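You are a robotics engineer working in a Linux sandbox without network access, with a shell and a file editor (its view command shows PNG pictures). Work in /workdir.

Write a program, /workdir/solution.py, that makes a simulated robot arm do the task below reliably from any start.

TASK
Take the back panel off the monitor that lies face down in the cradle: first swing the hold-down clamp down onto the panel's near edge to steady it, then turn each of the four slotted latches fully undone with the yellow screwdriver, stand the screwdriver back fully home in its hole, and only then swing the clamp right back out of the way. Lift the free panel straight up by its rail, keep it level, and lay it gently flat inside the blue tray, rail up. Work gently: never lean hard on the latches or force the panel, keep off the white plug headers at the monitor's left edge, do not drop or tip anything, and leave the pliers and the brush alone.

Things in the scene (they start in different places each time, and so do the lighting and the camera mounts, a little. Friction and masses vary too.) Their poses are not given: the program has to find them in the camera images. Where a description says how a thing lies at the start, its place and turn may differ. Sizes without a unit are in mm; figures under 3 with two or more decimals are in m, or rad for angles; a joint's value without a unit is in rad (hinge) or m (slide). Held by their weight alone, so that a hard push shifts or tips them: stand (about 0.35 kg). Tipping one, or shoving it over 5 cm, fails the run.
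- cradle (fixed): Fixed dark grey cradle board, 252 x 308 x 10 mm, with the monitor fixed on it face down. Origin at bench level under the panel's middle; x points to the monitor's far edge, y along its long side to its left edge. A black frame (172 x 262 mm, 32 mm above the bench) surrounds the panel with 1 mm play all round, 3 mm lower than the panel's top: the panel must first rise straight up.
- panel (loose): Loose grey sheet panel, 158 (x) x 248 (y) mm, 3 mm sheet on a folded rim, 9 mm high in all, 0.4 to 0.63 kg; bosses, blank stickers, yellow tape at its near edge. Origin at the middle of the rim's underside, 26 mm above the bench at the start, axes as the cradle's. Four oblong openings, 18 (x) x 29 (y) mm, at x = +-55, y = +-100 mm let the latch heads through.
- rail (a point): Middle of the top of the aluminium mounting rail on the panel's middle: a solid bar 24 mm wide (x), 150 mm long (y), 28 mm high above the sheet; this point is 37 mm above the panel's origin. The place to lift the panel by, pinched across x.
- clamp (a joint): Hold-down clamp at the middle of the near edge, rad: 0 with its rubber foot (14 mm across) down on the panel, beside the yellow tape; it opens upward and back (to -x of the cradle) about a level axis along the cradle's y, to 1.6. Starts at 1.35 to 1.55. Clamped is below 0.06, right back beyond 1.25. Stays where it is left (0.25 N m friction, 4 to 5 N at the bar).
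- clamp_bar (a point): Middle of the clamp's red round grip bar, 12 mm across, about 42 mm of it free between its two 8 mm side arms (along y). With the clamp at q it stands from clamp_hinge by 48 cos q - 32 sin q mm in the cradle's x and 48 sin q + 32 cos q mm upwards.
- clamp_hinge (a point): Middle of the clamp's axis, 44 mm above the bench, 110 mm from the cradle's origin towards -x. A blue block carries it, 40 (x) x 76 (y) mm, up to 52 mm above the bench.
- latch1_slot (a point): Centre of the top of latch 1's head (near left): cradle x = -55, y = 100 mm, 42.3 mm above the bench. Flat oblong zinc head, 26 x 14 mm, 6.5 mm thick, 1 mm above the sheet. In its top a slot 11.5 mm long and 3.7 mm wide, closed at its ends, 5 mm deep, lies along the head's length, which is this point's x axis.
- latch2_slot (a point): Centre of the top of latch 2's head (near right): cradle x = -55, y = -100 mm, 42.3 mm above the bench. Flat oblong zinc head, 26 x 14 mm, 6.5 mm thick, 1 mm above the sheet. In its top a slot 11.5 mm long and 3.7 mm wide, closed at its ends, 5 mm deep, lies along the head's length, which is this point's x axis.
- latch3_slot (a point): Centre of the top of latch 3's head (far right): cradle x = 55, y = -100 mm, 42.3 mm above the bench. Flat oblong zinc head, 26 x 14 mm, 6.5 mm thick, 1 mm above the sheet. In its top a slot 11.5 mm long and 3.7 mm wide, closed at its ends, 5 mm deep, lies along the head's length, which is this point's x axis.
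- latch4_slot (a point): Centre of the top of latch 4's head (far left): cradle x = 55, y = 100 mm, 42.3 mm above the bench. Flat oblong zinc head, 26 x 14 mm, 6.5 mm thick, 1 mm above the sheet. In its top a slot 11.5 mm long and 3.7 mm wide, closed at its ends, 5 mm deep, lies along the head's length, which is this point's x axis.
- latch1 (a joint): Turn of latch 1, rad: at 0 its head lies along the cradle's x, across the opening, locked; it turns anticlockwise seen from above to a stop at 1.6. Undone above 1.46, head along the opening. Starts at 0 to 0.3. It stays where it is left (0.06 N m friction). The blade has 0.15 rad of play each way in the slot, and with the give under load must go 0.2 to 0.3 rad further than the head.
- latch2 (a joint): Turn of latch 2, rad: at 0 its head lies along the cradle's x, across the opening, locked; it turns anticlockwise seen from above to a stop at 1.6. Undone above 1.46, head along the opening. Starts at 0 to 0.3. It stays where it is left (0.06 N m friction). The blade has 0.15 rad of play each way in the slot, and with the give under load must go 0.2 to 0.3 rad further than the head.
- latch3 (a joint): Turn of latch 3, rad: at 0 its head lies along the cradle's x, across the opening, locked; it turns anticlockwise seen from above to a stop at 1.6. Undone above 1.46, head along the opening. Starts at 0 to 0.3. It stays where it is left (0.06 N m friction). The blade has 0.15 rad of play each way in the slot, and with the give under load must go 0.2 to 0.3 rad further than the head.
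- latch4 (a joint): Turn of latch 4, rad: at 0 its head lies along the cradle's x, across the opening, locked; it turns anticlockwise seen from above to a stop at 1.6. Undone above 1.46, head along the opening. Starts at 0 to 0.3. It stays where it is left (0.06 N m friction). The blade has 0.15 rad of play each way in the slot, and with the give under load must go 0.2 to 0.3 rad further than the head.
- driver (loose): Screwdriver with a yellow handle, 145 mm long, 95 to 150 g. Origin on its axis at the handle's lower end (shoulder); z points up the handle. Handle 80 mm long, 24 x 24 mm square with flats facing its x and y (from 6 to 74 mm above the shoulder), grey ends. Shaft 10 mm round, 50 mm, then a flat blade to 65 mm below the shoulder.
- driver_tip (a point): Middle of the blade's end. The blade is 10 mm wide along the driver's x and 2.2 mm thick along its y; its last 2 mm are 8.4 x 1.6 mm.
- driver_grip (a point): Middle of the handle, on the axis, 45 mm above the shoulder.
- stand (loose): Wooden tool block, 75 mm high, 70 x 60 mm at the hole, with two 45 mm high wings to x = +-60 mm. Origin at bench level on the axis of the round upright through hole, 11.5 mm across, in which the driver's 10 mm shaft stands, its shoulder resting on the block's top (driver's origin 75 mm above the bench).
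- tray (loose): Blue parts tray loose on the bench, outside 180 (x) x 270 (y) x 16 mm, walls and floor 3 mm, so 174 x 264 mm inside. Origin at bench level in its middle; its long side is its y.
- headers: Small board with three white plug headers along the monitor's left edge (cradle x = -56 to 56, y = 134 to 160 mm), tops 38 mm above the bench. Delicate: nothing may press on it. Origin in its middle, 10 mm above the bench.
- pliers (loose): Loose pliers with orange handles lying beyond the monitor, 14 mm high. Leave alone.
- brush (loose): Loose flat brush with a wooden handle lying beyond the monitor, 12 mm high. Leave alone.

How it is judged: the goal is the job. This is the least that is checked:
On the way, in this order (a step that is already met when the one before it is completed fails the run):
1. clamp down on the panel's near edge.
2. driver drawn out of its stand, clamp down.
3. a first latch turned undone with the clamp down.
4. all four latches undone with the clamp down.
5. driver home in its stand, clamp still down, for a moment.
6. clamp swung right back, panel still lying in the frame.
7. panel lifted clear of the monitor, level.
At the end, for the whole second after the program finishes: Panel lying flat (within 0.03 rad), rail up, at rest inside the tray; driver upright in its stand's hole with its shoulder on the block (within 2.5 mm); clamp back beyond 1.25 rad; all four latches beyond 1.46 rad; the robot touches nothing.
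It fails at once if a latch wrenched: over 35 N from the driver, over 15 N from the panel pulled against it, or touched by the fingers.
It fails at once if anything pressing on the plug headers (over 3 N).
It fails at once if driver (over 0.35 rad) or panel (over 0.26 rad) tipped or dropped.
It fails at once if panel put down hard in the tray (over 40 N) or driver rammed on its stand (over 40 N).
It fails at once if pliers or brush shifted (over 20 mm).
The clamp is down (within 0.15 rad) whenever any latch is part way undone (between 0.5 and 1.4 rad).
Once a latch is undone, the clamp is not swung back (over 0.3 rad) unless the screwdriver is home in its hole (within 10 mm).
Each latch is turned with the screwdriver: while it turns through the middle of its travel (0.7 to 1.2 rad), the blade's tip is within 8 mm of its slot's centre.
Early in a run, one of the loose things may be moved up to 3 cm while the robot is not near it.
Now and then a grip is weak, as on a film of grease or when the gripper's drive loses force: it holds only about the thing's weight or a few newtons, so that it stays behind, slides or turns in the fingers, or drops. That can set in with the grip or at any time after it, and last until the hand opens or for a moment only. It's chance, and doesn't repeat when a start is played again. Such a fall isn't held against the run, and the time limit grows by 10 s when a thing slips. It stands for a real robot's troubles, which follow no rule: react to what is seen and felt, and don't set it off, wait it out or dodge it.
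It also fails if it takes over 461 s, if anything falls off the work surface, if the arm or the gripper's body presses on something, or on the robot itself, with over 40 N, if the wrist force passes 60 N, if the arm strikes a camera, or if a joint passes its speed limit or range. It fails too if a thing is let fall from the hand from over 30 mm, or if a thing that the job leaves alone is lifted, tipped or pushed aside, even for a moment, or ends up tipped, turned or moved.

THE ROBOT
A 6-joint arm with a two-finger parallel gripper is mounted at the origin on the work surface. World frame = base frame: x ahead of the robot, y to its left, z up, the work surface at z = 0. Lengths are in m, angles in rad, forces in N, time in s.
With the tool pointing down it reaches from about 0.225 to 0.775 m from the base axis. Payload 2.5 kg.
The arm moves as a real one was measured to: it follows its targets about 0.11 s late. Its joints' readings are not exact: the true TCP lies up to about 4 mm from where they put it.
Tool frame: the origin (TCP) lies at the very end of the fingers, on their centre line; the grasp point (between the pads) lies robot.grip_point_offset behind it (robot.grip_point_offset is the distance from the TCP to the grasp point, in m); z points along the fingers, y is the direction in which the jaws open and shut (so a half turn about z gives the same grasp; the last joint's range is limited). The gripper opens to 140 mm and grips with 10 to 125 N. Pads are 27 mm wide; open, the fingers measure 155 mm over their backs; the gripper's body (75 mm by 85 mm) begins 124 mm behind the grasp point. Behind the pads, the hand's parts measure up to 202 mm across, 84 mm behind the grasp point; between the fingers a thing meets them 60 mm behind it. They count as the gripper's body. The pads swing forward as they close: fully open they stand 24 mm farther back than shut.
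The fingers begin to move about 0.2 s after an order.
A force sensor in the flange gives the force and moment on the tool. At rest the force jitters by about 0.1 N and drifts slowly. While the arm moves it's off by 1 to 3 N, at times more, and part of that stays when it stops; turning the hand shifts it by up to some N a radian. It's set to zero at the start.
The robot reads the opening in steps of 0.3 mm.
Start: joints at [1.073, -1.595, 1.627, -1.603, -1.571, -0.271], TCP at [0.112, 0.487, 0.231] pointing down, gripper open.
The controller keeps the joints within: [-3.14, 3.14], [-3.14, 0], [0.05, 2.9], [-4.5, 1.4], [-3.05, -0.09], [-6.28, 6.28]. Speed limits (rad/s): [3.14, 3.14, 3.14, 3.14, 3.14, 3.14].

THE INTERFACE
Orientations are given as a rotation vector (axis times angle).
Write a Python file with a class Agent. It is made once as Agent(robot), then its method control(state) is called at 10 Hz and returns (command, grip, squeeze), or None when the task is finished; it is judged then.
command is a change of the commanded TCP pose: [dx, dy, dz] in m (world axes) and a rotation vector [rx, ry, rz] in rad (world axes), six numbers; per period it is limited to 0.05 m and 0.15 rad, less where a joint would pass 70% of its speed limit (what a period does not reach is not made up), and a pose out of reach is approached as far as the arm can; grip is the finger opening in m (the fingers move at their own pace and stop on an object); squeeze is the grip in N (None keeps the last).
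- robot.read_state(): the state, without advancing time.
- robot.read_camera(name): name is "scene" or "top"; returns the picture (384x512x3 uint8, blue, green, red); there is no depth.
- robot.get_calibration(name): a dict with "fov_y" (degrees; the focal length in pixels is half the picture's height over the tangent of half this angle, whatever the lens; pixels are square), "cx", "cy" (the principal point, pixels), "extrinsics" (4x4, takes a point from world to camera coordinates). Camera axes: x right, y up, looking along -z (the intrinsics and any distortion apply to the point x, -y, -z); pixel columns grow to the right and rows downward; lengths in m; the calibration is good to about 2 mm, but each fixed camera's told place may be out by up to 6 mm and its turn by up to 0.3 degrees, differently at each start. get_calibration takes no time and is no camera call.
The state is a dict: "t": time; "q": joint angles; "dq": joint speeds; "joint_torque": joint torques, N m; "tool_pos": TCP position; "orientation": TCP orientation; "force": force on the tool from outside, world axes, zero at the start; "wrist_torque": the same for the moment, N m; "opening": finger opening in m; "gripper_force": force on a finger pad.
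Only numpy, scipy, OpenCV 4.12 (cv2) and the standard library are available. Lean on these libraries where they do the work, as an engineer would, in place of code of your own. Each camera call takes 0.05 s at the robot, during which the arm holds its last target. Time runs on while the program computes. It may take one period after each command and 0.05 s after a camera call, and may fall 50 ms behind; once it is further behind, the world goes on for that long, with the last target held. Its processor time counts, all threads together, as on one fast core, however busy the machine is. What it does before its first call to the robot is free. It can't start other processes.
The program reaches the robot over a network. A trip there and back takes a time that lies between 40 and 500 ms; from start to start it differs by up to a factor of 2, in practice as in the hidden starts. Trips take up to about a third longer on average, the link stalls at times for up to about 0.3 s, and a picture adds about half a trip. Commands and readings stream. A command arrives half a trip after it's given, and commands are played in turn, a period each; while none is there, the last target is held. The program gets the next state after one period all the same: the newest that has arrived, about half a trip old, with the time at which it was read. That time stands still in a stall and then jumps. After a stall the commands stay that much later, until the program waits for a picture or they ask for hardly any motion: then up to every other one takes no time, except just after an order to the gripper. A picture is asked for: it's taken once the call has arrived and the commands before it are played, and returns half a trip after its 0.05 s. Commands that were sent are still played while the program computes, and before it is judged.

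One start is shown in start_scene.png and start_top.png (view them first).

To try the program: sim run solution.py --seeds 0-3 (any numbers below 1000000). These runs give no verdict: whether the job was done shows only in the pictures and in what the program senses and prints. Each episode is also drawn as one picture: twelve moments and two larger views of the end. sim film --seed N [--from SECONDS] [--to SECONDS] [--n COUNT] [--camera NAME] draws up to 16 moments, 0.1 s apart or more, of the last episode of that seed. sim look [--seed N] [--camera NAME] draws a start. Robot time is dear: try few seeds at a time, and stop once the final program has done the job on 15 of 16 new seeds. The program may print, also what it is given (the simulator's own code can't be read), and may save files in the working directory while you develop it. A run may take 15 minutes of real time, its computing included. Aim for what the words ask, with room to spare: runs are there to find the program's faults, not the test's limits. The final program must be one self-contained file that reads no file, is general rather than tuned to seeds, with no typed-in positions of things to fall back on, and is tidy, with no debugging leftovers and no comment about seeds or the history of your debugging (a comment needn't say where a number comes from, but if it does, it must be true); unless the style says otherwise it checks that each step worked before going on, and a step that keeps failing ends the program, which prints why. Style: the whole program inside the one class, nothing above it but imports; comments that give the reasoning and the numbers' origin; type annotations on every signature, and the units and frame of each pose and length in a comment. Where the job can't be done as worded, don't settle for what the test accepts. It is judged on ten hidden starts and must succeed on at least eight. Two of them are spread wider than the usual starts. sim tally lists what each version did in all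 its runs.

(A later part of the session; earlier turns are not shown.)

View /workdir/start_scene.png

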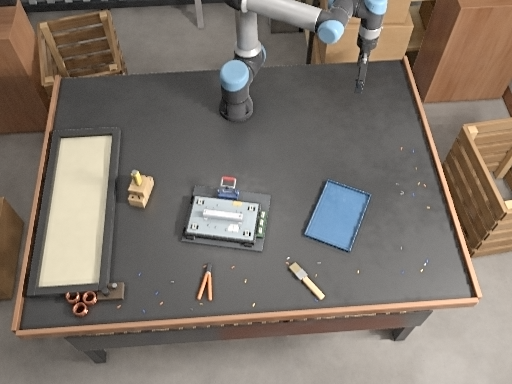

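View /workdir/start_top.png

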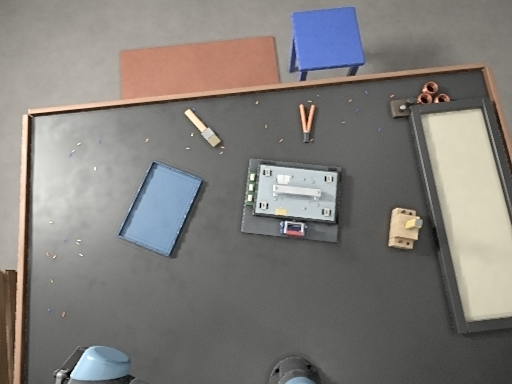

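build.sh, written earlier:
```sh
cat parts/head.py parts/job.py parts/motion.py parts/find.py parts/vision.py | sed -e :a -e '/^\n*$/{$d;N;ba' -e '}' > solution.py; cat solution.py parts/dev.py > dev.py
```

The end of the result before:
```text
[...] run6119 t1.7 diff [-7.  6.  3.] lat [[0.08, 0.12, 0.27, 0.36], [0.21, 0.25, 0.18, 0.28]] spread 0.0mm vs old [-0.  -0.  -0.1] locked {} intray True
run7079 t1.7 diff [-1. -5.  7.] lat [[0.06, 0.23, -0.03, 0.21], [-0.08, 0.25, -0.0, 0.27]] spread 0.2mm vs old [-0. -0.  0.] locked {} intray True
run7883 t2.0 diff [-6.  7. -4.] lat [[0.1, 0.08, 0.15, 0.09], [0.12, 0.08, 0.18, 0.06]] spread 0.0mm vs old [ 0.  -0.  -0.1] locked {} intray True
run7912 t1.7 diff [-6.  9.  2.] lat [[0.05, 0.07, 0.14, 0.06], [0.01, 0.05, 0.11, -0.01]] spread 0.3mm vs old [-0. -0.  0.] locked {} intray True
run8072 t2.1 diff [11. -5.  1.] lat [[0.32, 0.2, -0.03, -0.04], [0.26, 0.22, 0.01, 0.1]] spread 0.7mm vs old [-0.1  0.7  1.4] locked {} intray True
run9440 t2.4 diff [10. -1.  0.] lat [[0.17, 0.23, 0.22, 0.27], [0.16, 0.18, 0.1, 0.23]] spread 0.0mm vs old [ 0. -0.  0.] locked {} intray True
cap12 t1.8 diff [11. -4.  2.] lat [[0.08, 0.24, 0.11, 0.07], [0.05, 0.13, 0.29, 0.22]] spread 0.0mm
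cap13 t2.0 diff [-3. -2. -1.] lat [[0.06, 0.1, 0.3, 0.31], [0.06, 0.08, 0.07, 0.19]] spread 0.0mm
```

```bash
cd /workdir; awk 'length>100' solution.py; md5sum solution.py; sim run solution.py --seeds 103-106
```

```text
2b246a3632c6be7c4b623400cf0a1f91  solution.py
seed 103: ran (315.47 s, 3.93 s of it while the program computed)
  peaks (forces smoothed over 0.04 s; joint_speed as a share of its limit): {'wrist_N': 18.0, 'joint_speed': 0.48}
  printed:
    Done at 312 s.
seed 104: ran (305.35 s, 3.93 s of it while the program computed)
  peaks (forces smoothed over 0.04 s; joint_speed as a share of its limit): {'wrist_N': 19.46, 'joint_speed': 0.47}
  printed:
    Weak grip on the driver at 86 s.
    Weak grip on the driver at 90 s.
    Done at 302 s.
seed 105: ran (283.16 s, 3.83 s of it while the program computed)
  peaks (forces smoothed over 0.04 s; joint_speed as a share of its limit): {'wrist_N': 20.92, 'joint_speed': 0.49}
  printed:
    Done at 280 s.
seed 106: ran (310.73 s, 4.74 s of it while the program computed)
  peaks (forces smoothed over 0.04 s; joint_speed as a share of its limit): {'wrist_N': 22.64, 'joint_speed': 0.48}
  printed:
    Done at 307 s.
seed 103 drawn, picture: /workdir/pics/film_36_103.png
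seed 104 drawn, picture: /workdir/pics/film_36_104.png
seed 105 drawn, picture: /workdir/pics/film_36_105.png
seed 106 drawn, picture: /workdir/pics/film_36_106.png
4 run
```

```bash
cd /workdir; sim run solution.py --seeds 107-110 | grep -v -e drawn -e printed
```

```bash
cd /workdir; cat > ends.py <<'E'
import cv2,glob,sys,numpy as np
T=[]
for s in sys.argv[1:]:
    f=sorted(glob.glob(f'pics/film_*_{s}.png'),key=lambda f:int(f.split('_')[1]))[-1];im=cv2.imread(f)[675:][110:370,70:540]
    im=cv2.resize(im,None,fx=2,fy=2,interpolation=cv2.INTER_CUBIC);cv2.putText(im,s,(5,25),0,.9,(0,255,0),2);T.append(im)
cv2.imwrite('z.png',np.vstack([np.hstack(T[i:i+2]) for i in range(0,len(T),2)]))
E
python3 ends.py 103 104 105 106 107 108 109 110
```

View /workdir/z.png

```text
seed 107: ran (319.78 s, 3.9 s of it while the program computed)
  peaks (forces smoothed over 0.04 s; joint_speed as a share of its limit): {'wrist_N': 21.16, 'joint_speed': 0.46}
    Done at 316 s.
seed 108: ran (308.93 s, 4.12 s of it while the program computed)
  peaks (forces smoothed over 0.04 s; joint_speed as a share of its limit): {'wrist_N': 18.66, 'joint_speed': 0.46}
    Done at 306 s.
seed 109: ran (287.1 s, 3.67 s of it while the program computed)
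  peaks (forces smoothed over 0.04 s; joint_speed as a share of its limit): {'wrist_N': 17.35, 'joint_speed': 0.48}
    Done at 284 s.
seed 110: ran (362.19 s, 4.53 s of it while the program computed)
  peaks (forces smoothed over 0.04 s; joint_speed as a share of its limit): {'wrist_N': 18.91, 'joint_speed': 0.47}
    Setback at 106 s in undoing the latches: the driver has slipped out of the fingers
    Done at 359 s.
4 run
```

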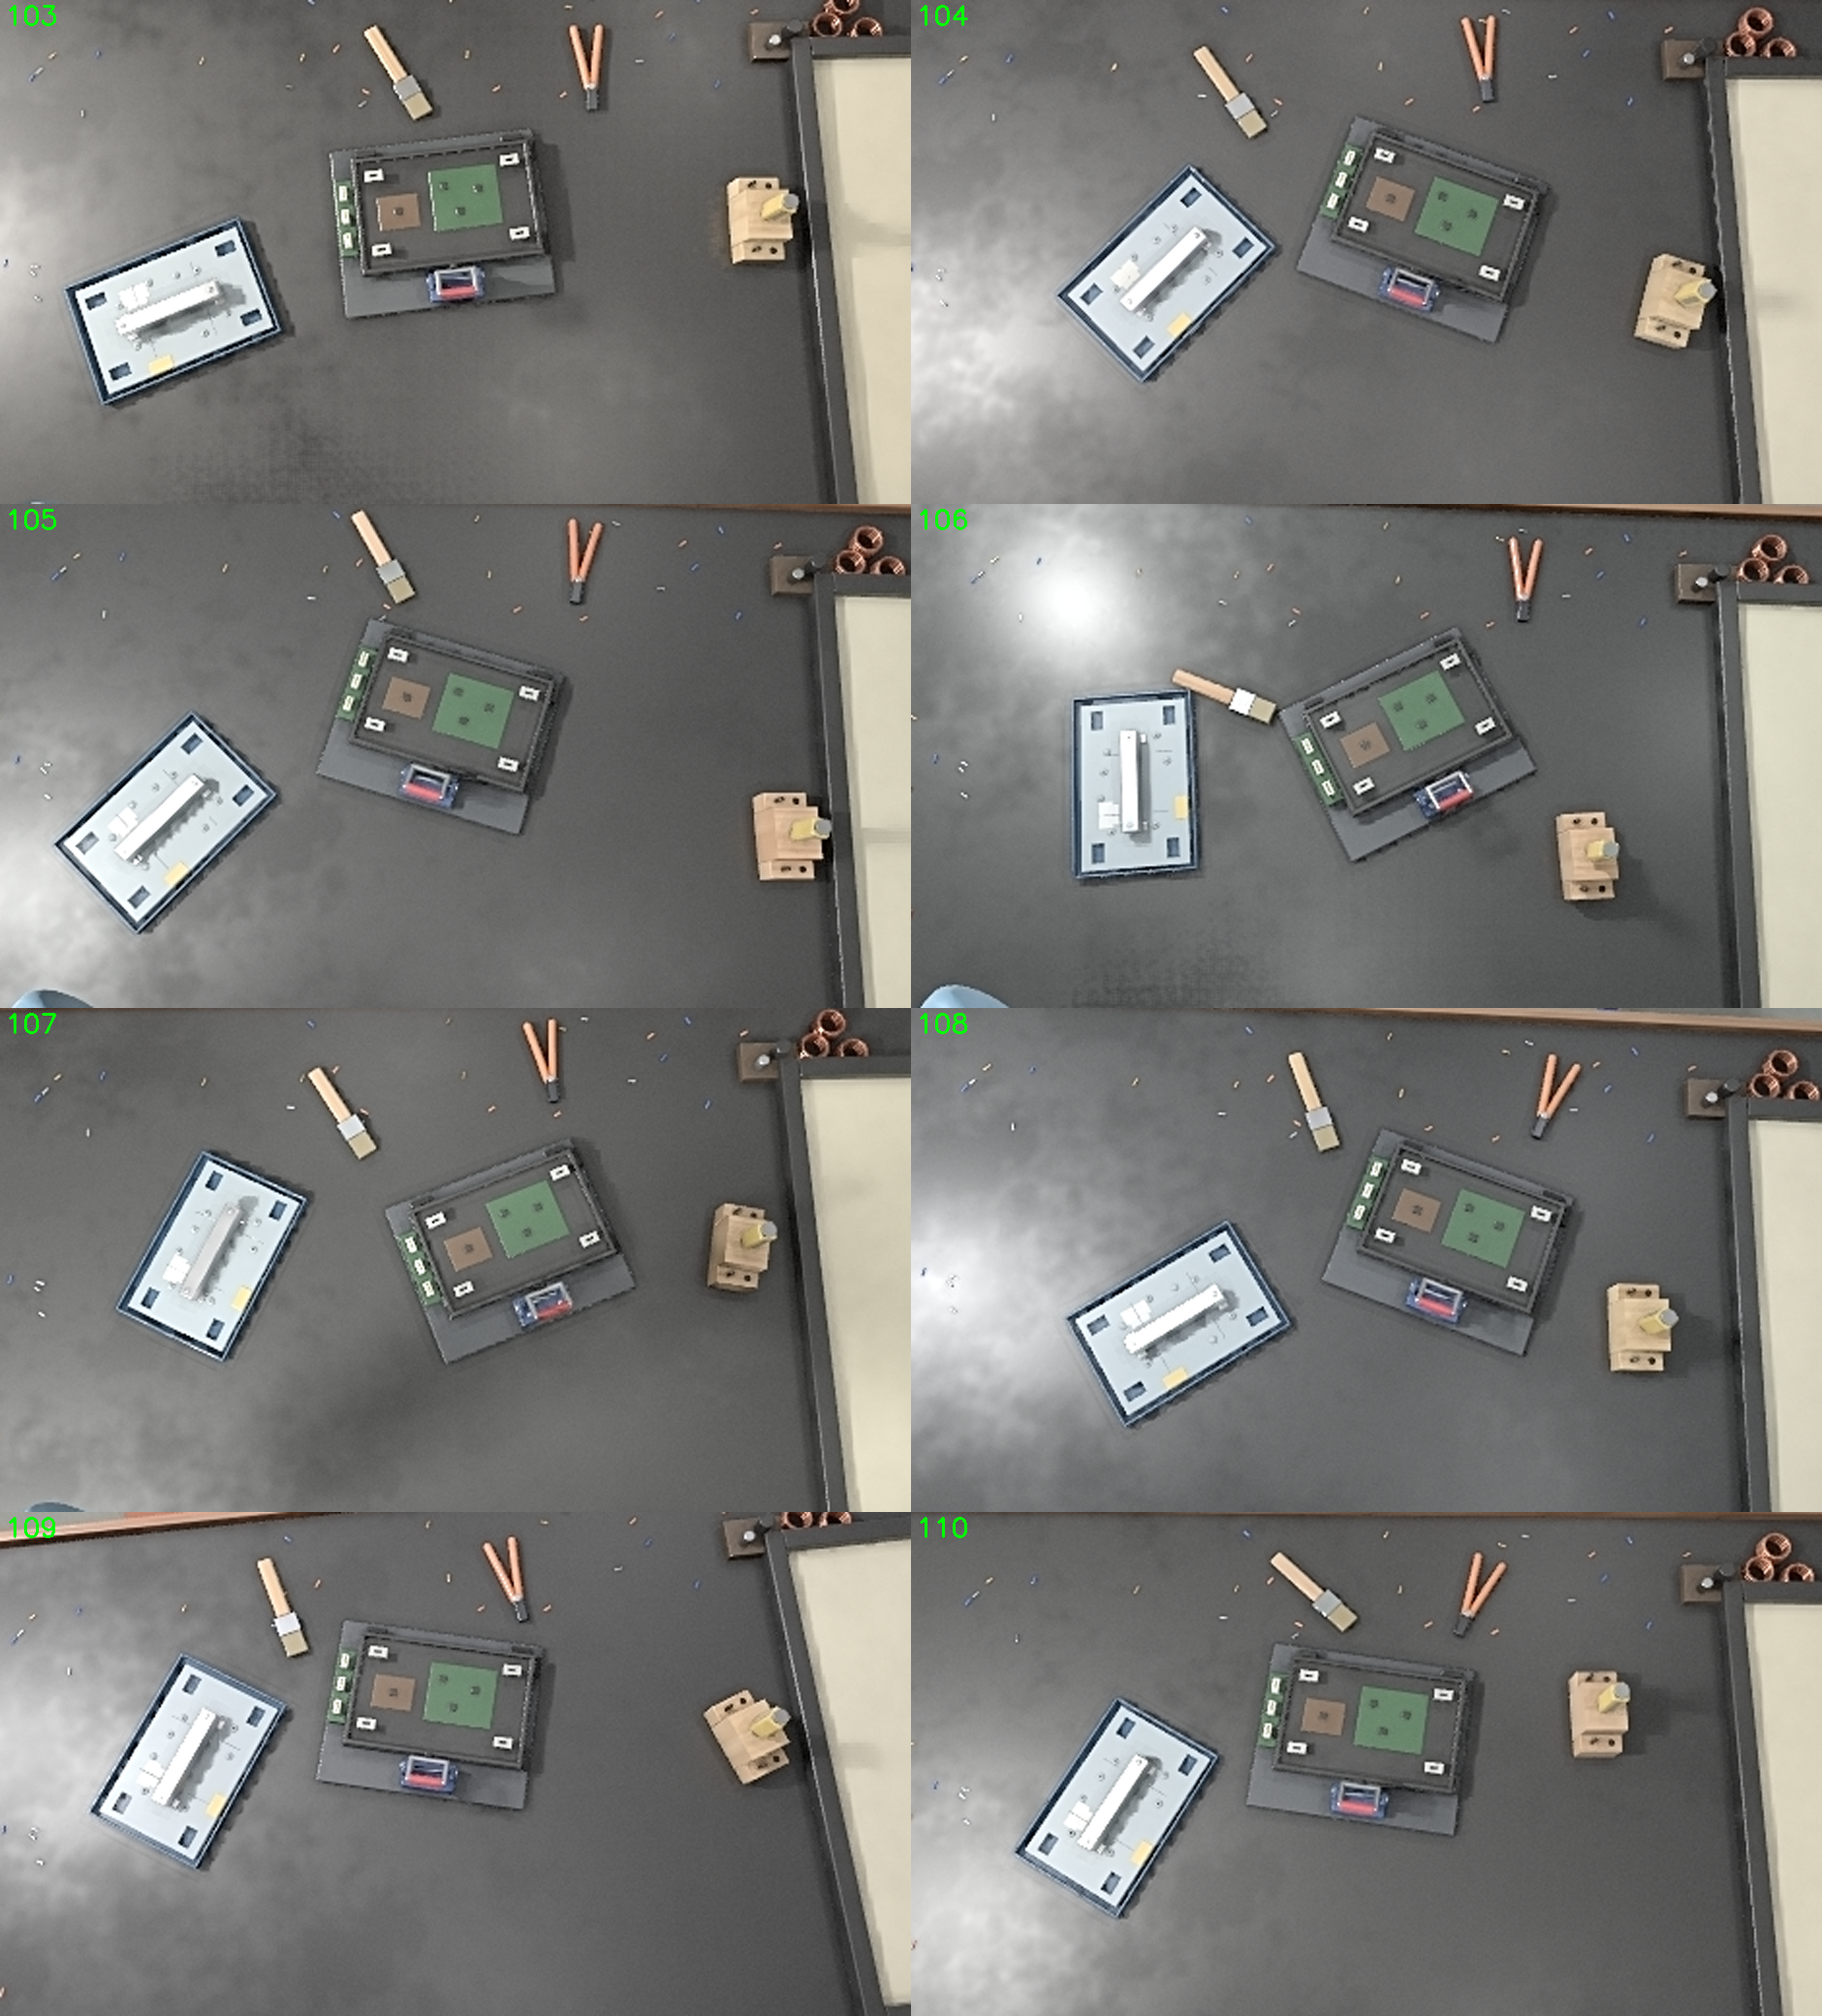

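```bash
cd /workdir; sim tally | tail -3; sim film --seed 110 --from 93 --to 101 --n 8 --camera scene; sim run solution.py --seeds 111-114 | grep -v -e drawn -e printed
```

```text
version 8, solution.py: 4 runs, on seeds 100-103; peak wrist force 19 N, highest fall 0 mm, largest shift of a thing to be left alone 0 mm
version 9, dev.py: 1 runs, on seeds 103; peak wrist force 18 N, highest fall 0 mm, largest shift of a thing to be left alone 0 mm
version 10, solution.py as it stands: 8 runs, on seeds 103-110; peak wrist force 23 N, highest fall 0 mm, largest shift of a thing to be left alone 0 mm
picture: /workdir/pics/part_0_110.png
seed 111: ran (295.94 s, 4.07 s of it while the program computed)
  peaks (forces smoothed over 0.04 s; joint_speed as a share of its limit): {'wrist_N': 18.58, 'joint_speed': 0.46}
    Done at 293 s.
seed 112: ran (284.82 s, 4.14 s of it while the program computed)
  peaks (forces smoothed over 0.04 s; joint_speed as a share of its limit): {'wrist_N': 19.31, 'joint_speed': 0.46}
    Done at 282 s.
seed 113: ran (282.35 s, 3.77 s of it while the program computed)
  peaks (forces smoothed over 0.04 s; joint_speed as a share of its limit): {'wrist_N': 18.33, 'joint_speed': 0.48}
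    Done at 279 s.
seed 114: ran (326.64 s, 3.86 s of it while the program computed)
  peaks (forces smoothed over 0.04 s; joint_speed as a share of its limit): {'wrist_N': 17.29, 'joint_speed': 0.48}
    Done at 323 s.
4 run
```

View /workdir/pics/part_0_110.png

```bash
cd /workdir; sim run solution.py --seeds 115-119 | grep -v -e drawn -e printed; sim tally | tail -1; python3 ends.py 111 112 113 114 115 116 117 118 119 119
```

View /workdir/z.png

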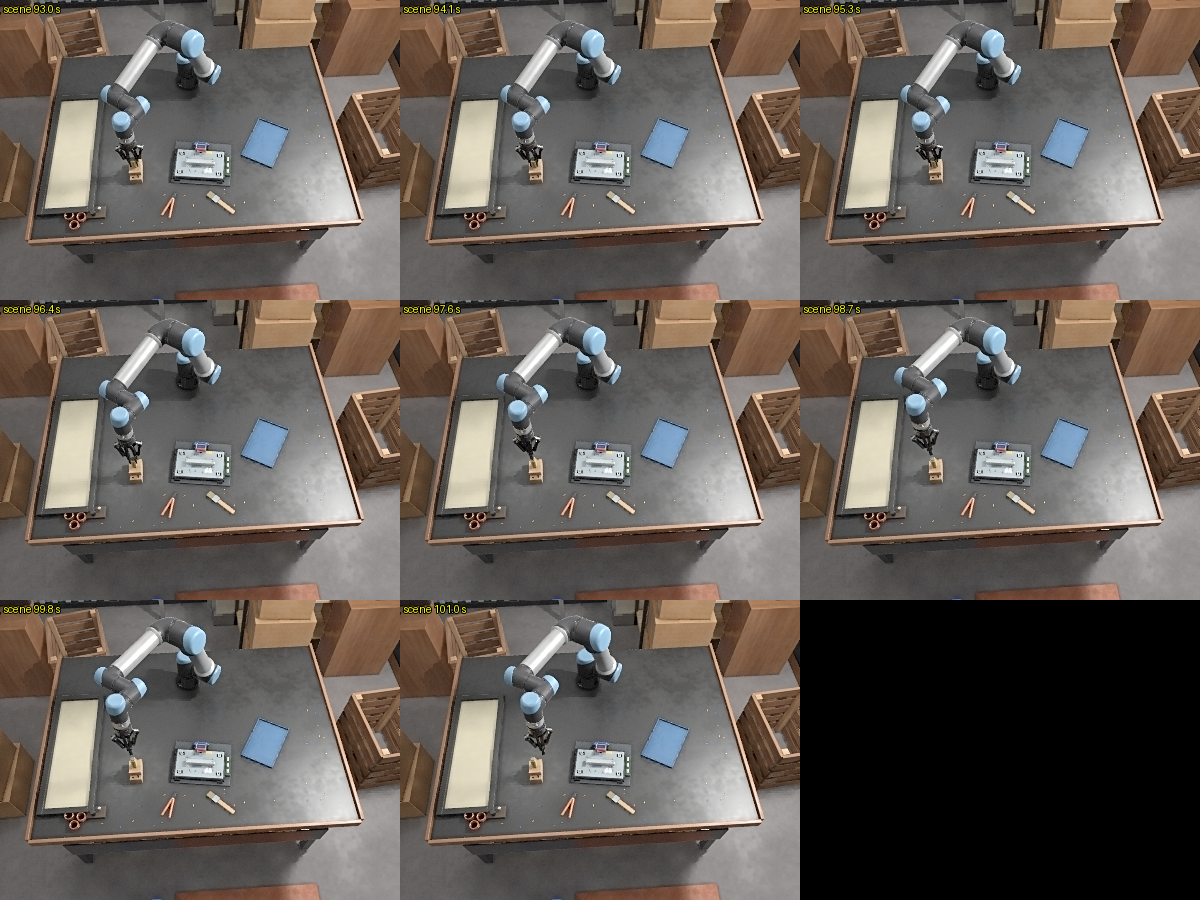

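```text
seed 115: ran (297.06 s, 4.22 s of it while the program computed)
  peaks (forces smoothed over 0.04 s; joint_speed as a share of its limit): {'wrist_N': 18.56, 'joint_speed': 0.48}
    Done at 294 s.
seed 116: ran (335.5 s, 3.64 s of it while the program computed)
  peaks (forces smoothed over 0.04 s; joint_speed as a share of its limit): {'wrist_N': 21.5, 'joint_speed': 0.49}
    Weak grip on the driver at 92 s.
    Done at 332 s.
seed 117: ran (301.29 s, 4.0 s of it while the program computed)
  peaks (forces smoothed over 0.04 s; joint_speed as a share of its limit): {'wrist_N': 18.48, 'joint_speed': 0.47}
    Done at 298 s.
seed 118: ran (310.38 s, 3.4 s of it while the program computed)
  peaks (forces smoothed over 0.04 s; joint_speed as a share of its limit): {'wrist_N': 18.53, 'joint_speed': 0.46}
    Weak grip on the driver at 90 s.
    Done at 307 s.
seed 119: ran (283.18 s, 4.17 s of it while the program computed)
  peaks (forces smoothed over 0.04 s; joint_speed as a share of its limit): {'wrist_N': 19.69, 'joint_speed': 0.47}
    Done at 280 s.
5 run
version 10, solution.py as it stands: 17 runs, on seeds 103-119; peak wrist force 23 N, highest fall 0 mm, largest shift of a thing to be left alone 0 mm
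```

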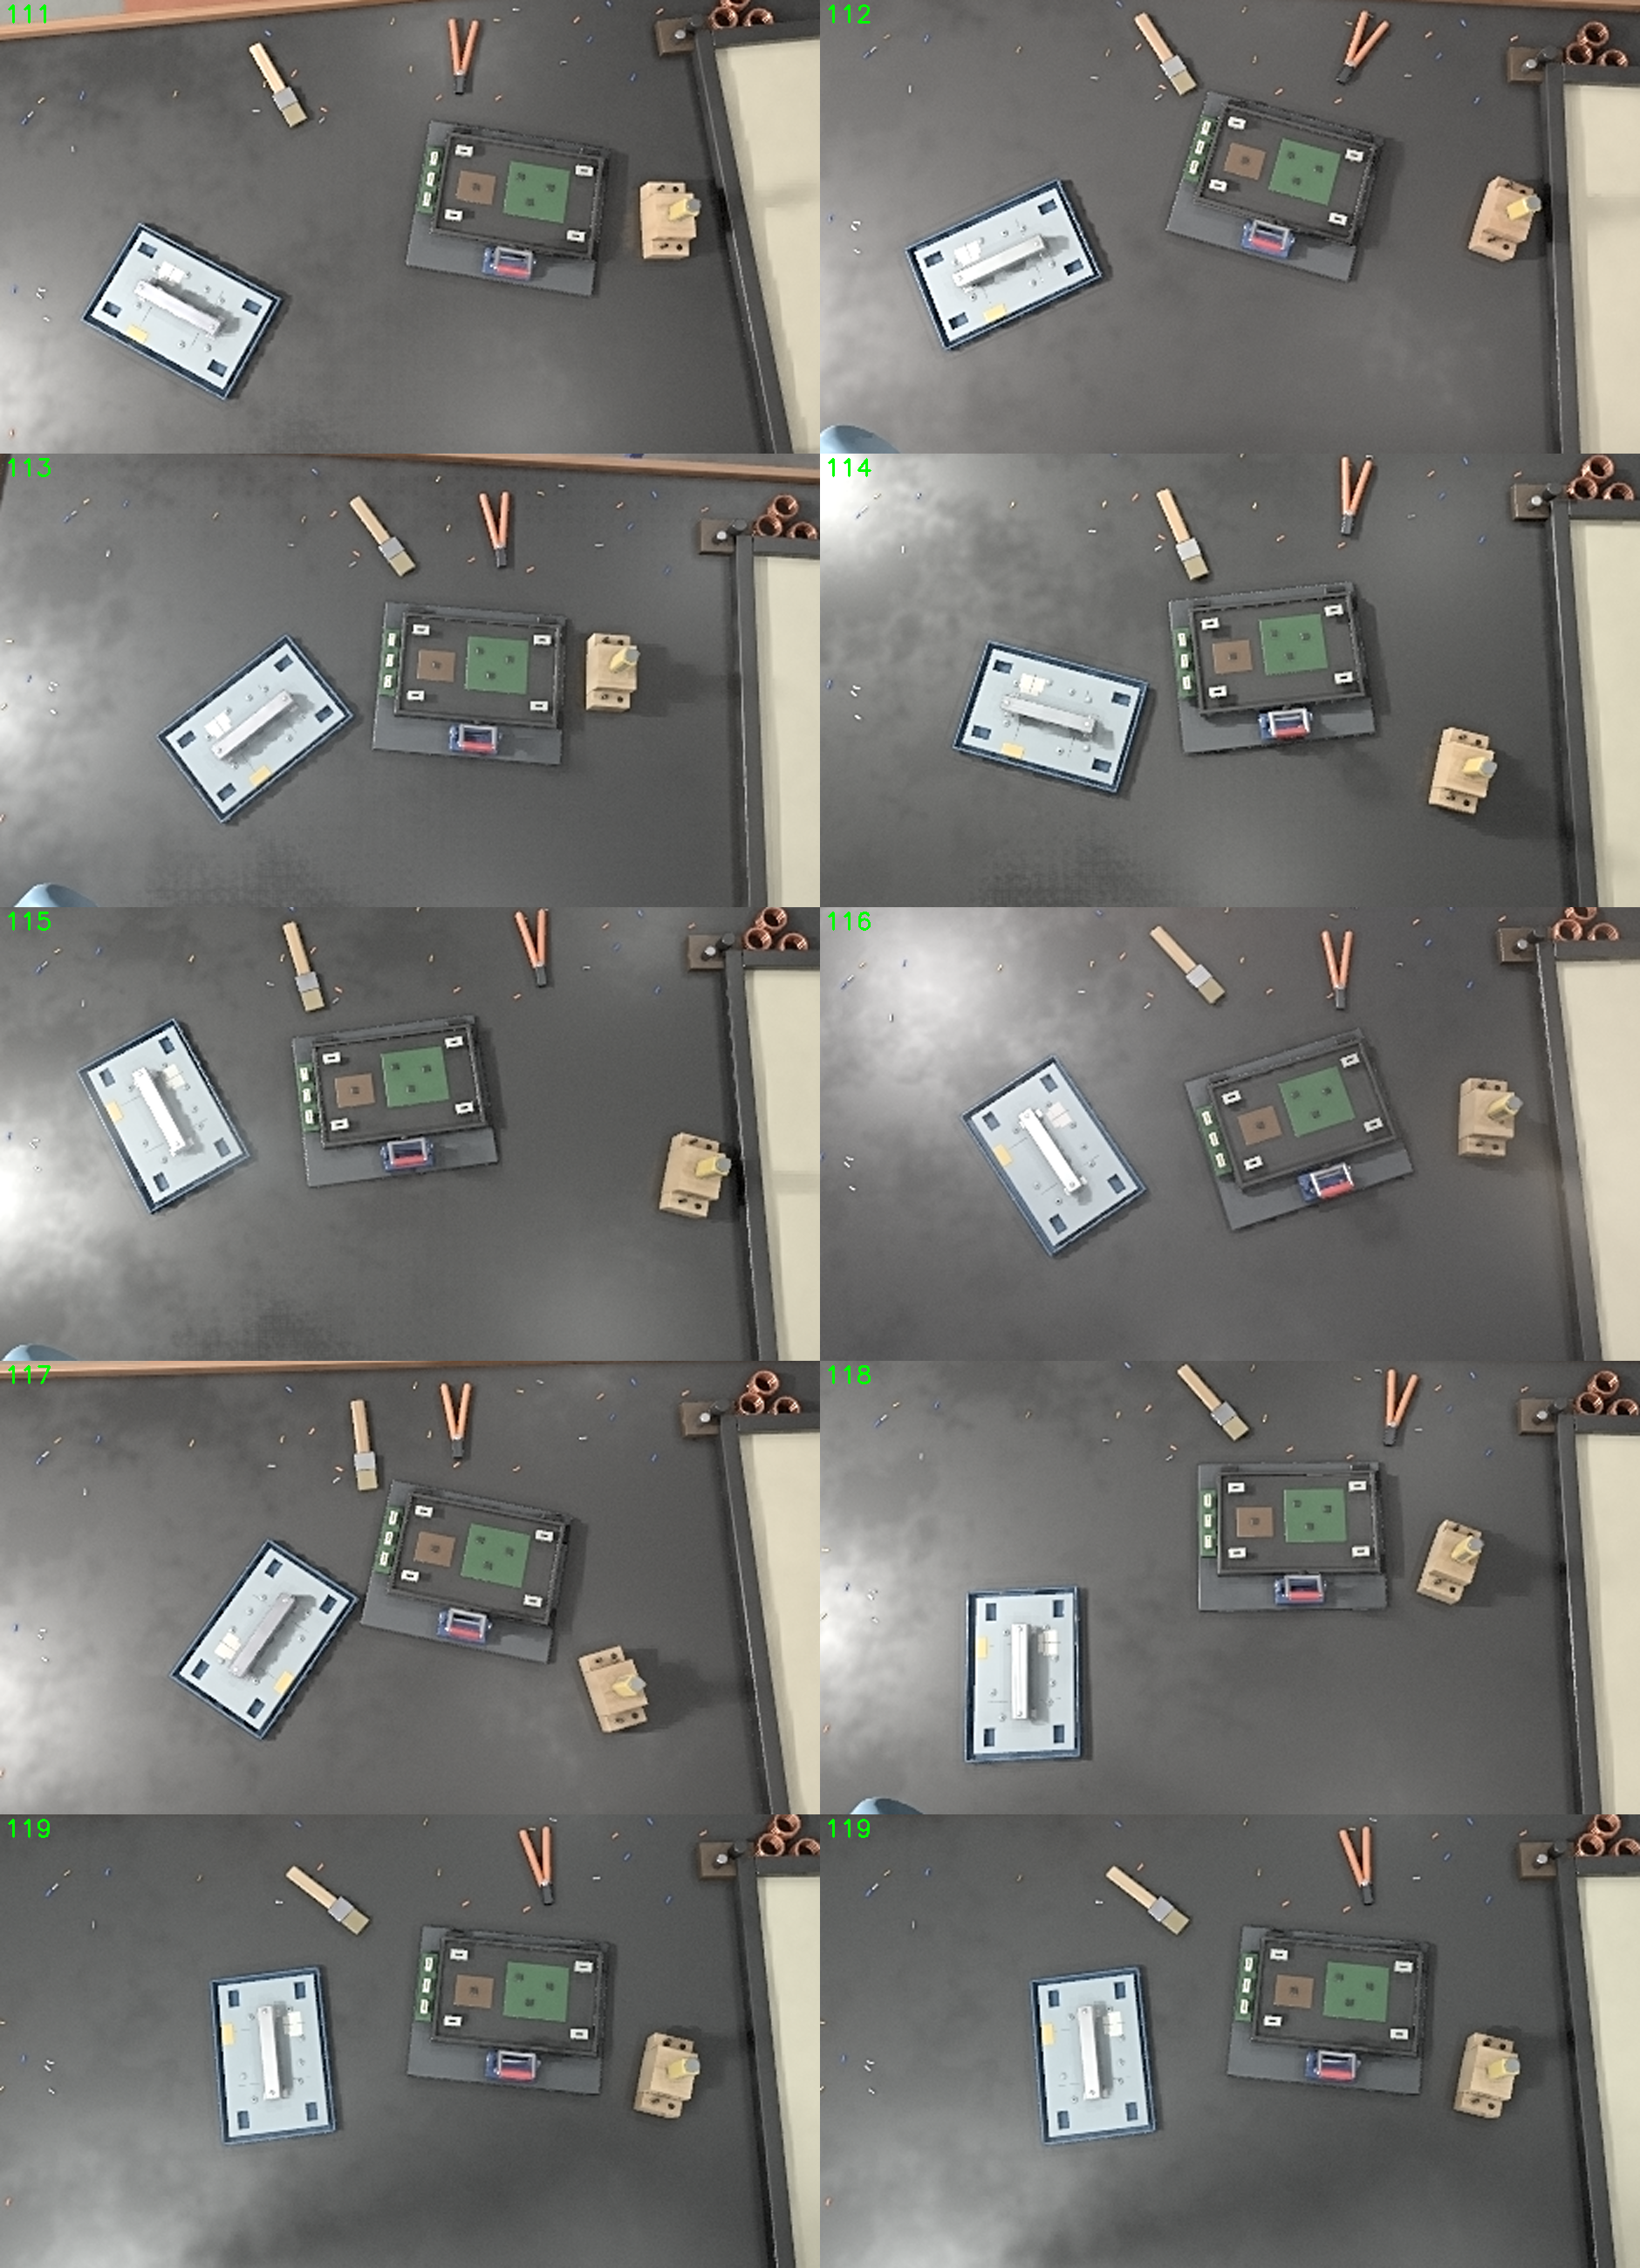

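```bash
cd /workdir; md5sum solution.py; grep -n -i -e 'print(' -e seed -e 'open(' -e lambda solution.py; python3 - <<'E'
import ast
t=ast.parse(open('solution.py').read());print([type(n).__name__ for n in t.body]);src=open('solution.py').read()
for n in ast.walk(t):
    if isinstance(n,ast.FunctionDef):
        if n.returns is None or any(a.annotation is None and a.arg!='self' for a in n.args.args): print('unannotated',n.name)
        if src.count(n.name)<2: print('unused',n.name)
E
mkdir -p dev; mv cap.py exp.py dev.py inj.py vt*.py off*.py lib.py show.py peaks.py hand.py gf.py lv.py dist.py ends.py build.sh parts data z.png *_all.png dev/; rm -rf __pycache__; ls
```

```text
2b246a3632c6be7c4b623400cf0a1f91  solution.py
78:            print(f"Stopped at {state['t']:.0f} s: {why}")
95:        print(f"Done at {self.state['t']:.0f} s.")
108:            print(f"Setback at {self.state['t']:.0f} s in {name}: {reason}")
235:            print(f"Weak grip on the driver at {self.state['t']:.0f} s.")
357:            print(f"The driver seems to have slid {sag * 1000:.0f} mm in the fingers.")
820:    def footprint(self, camera: str, boxes: list, margin: int) -> np.ndarray:
832:        pixels = self.footprint(camera, model(start), 3)
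852:        pixels = self.footprint(camera, model(start), margin)
['ImportFrom', 'Import', 'Import', 'ImportFrom', 'ImportFrom', 'ImportFrom', 'ClassDef']
unused __init__
dev
pics
solution.py
start_scene.png
start_top.png
```

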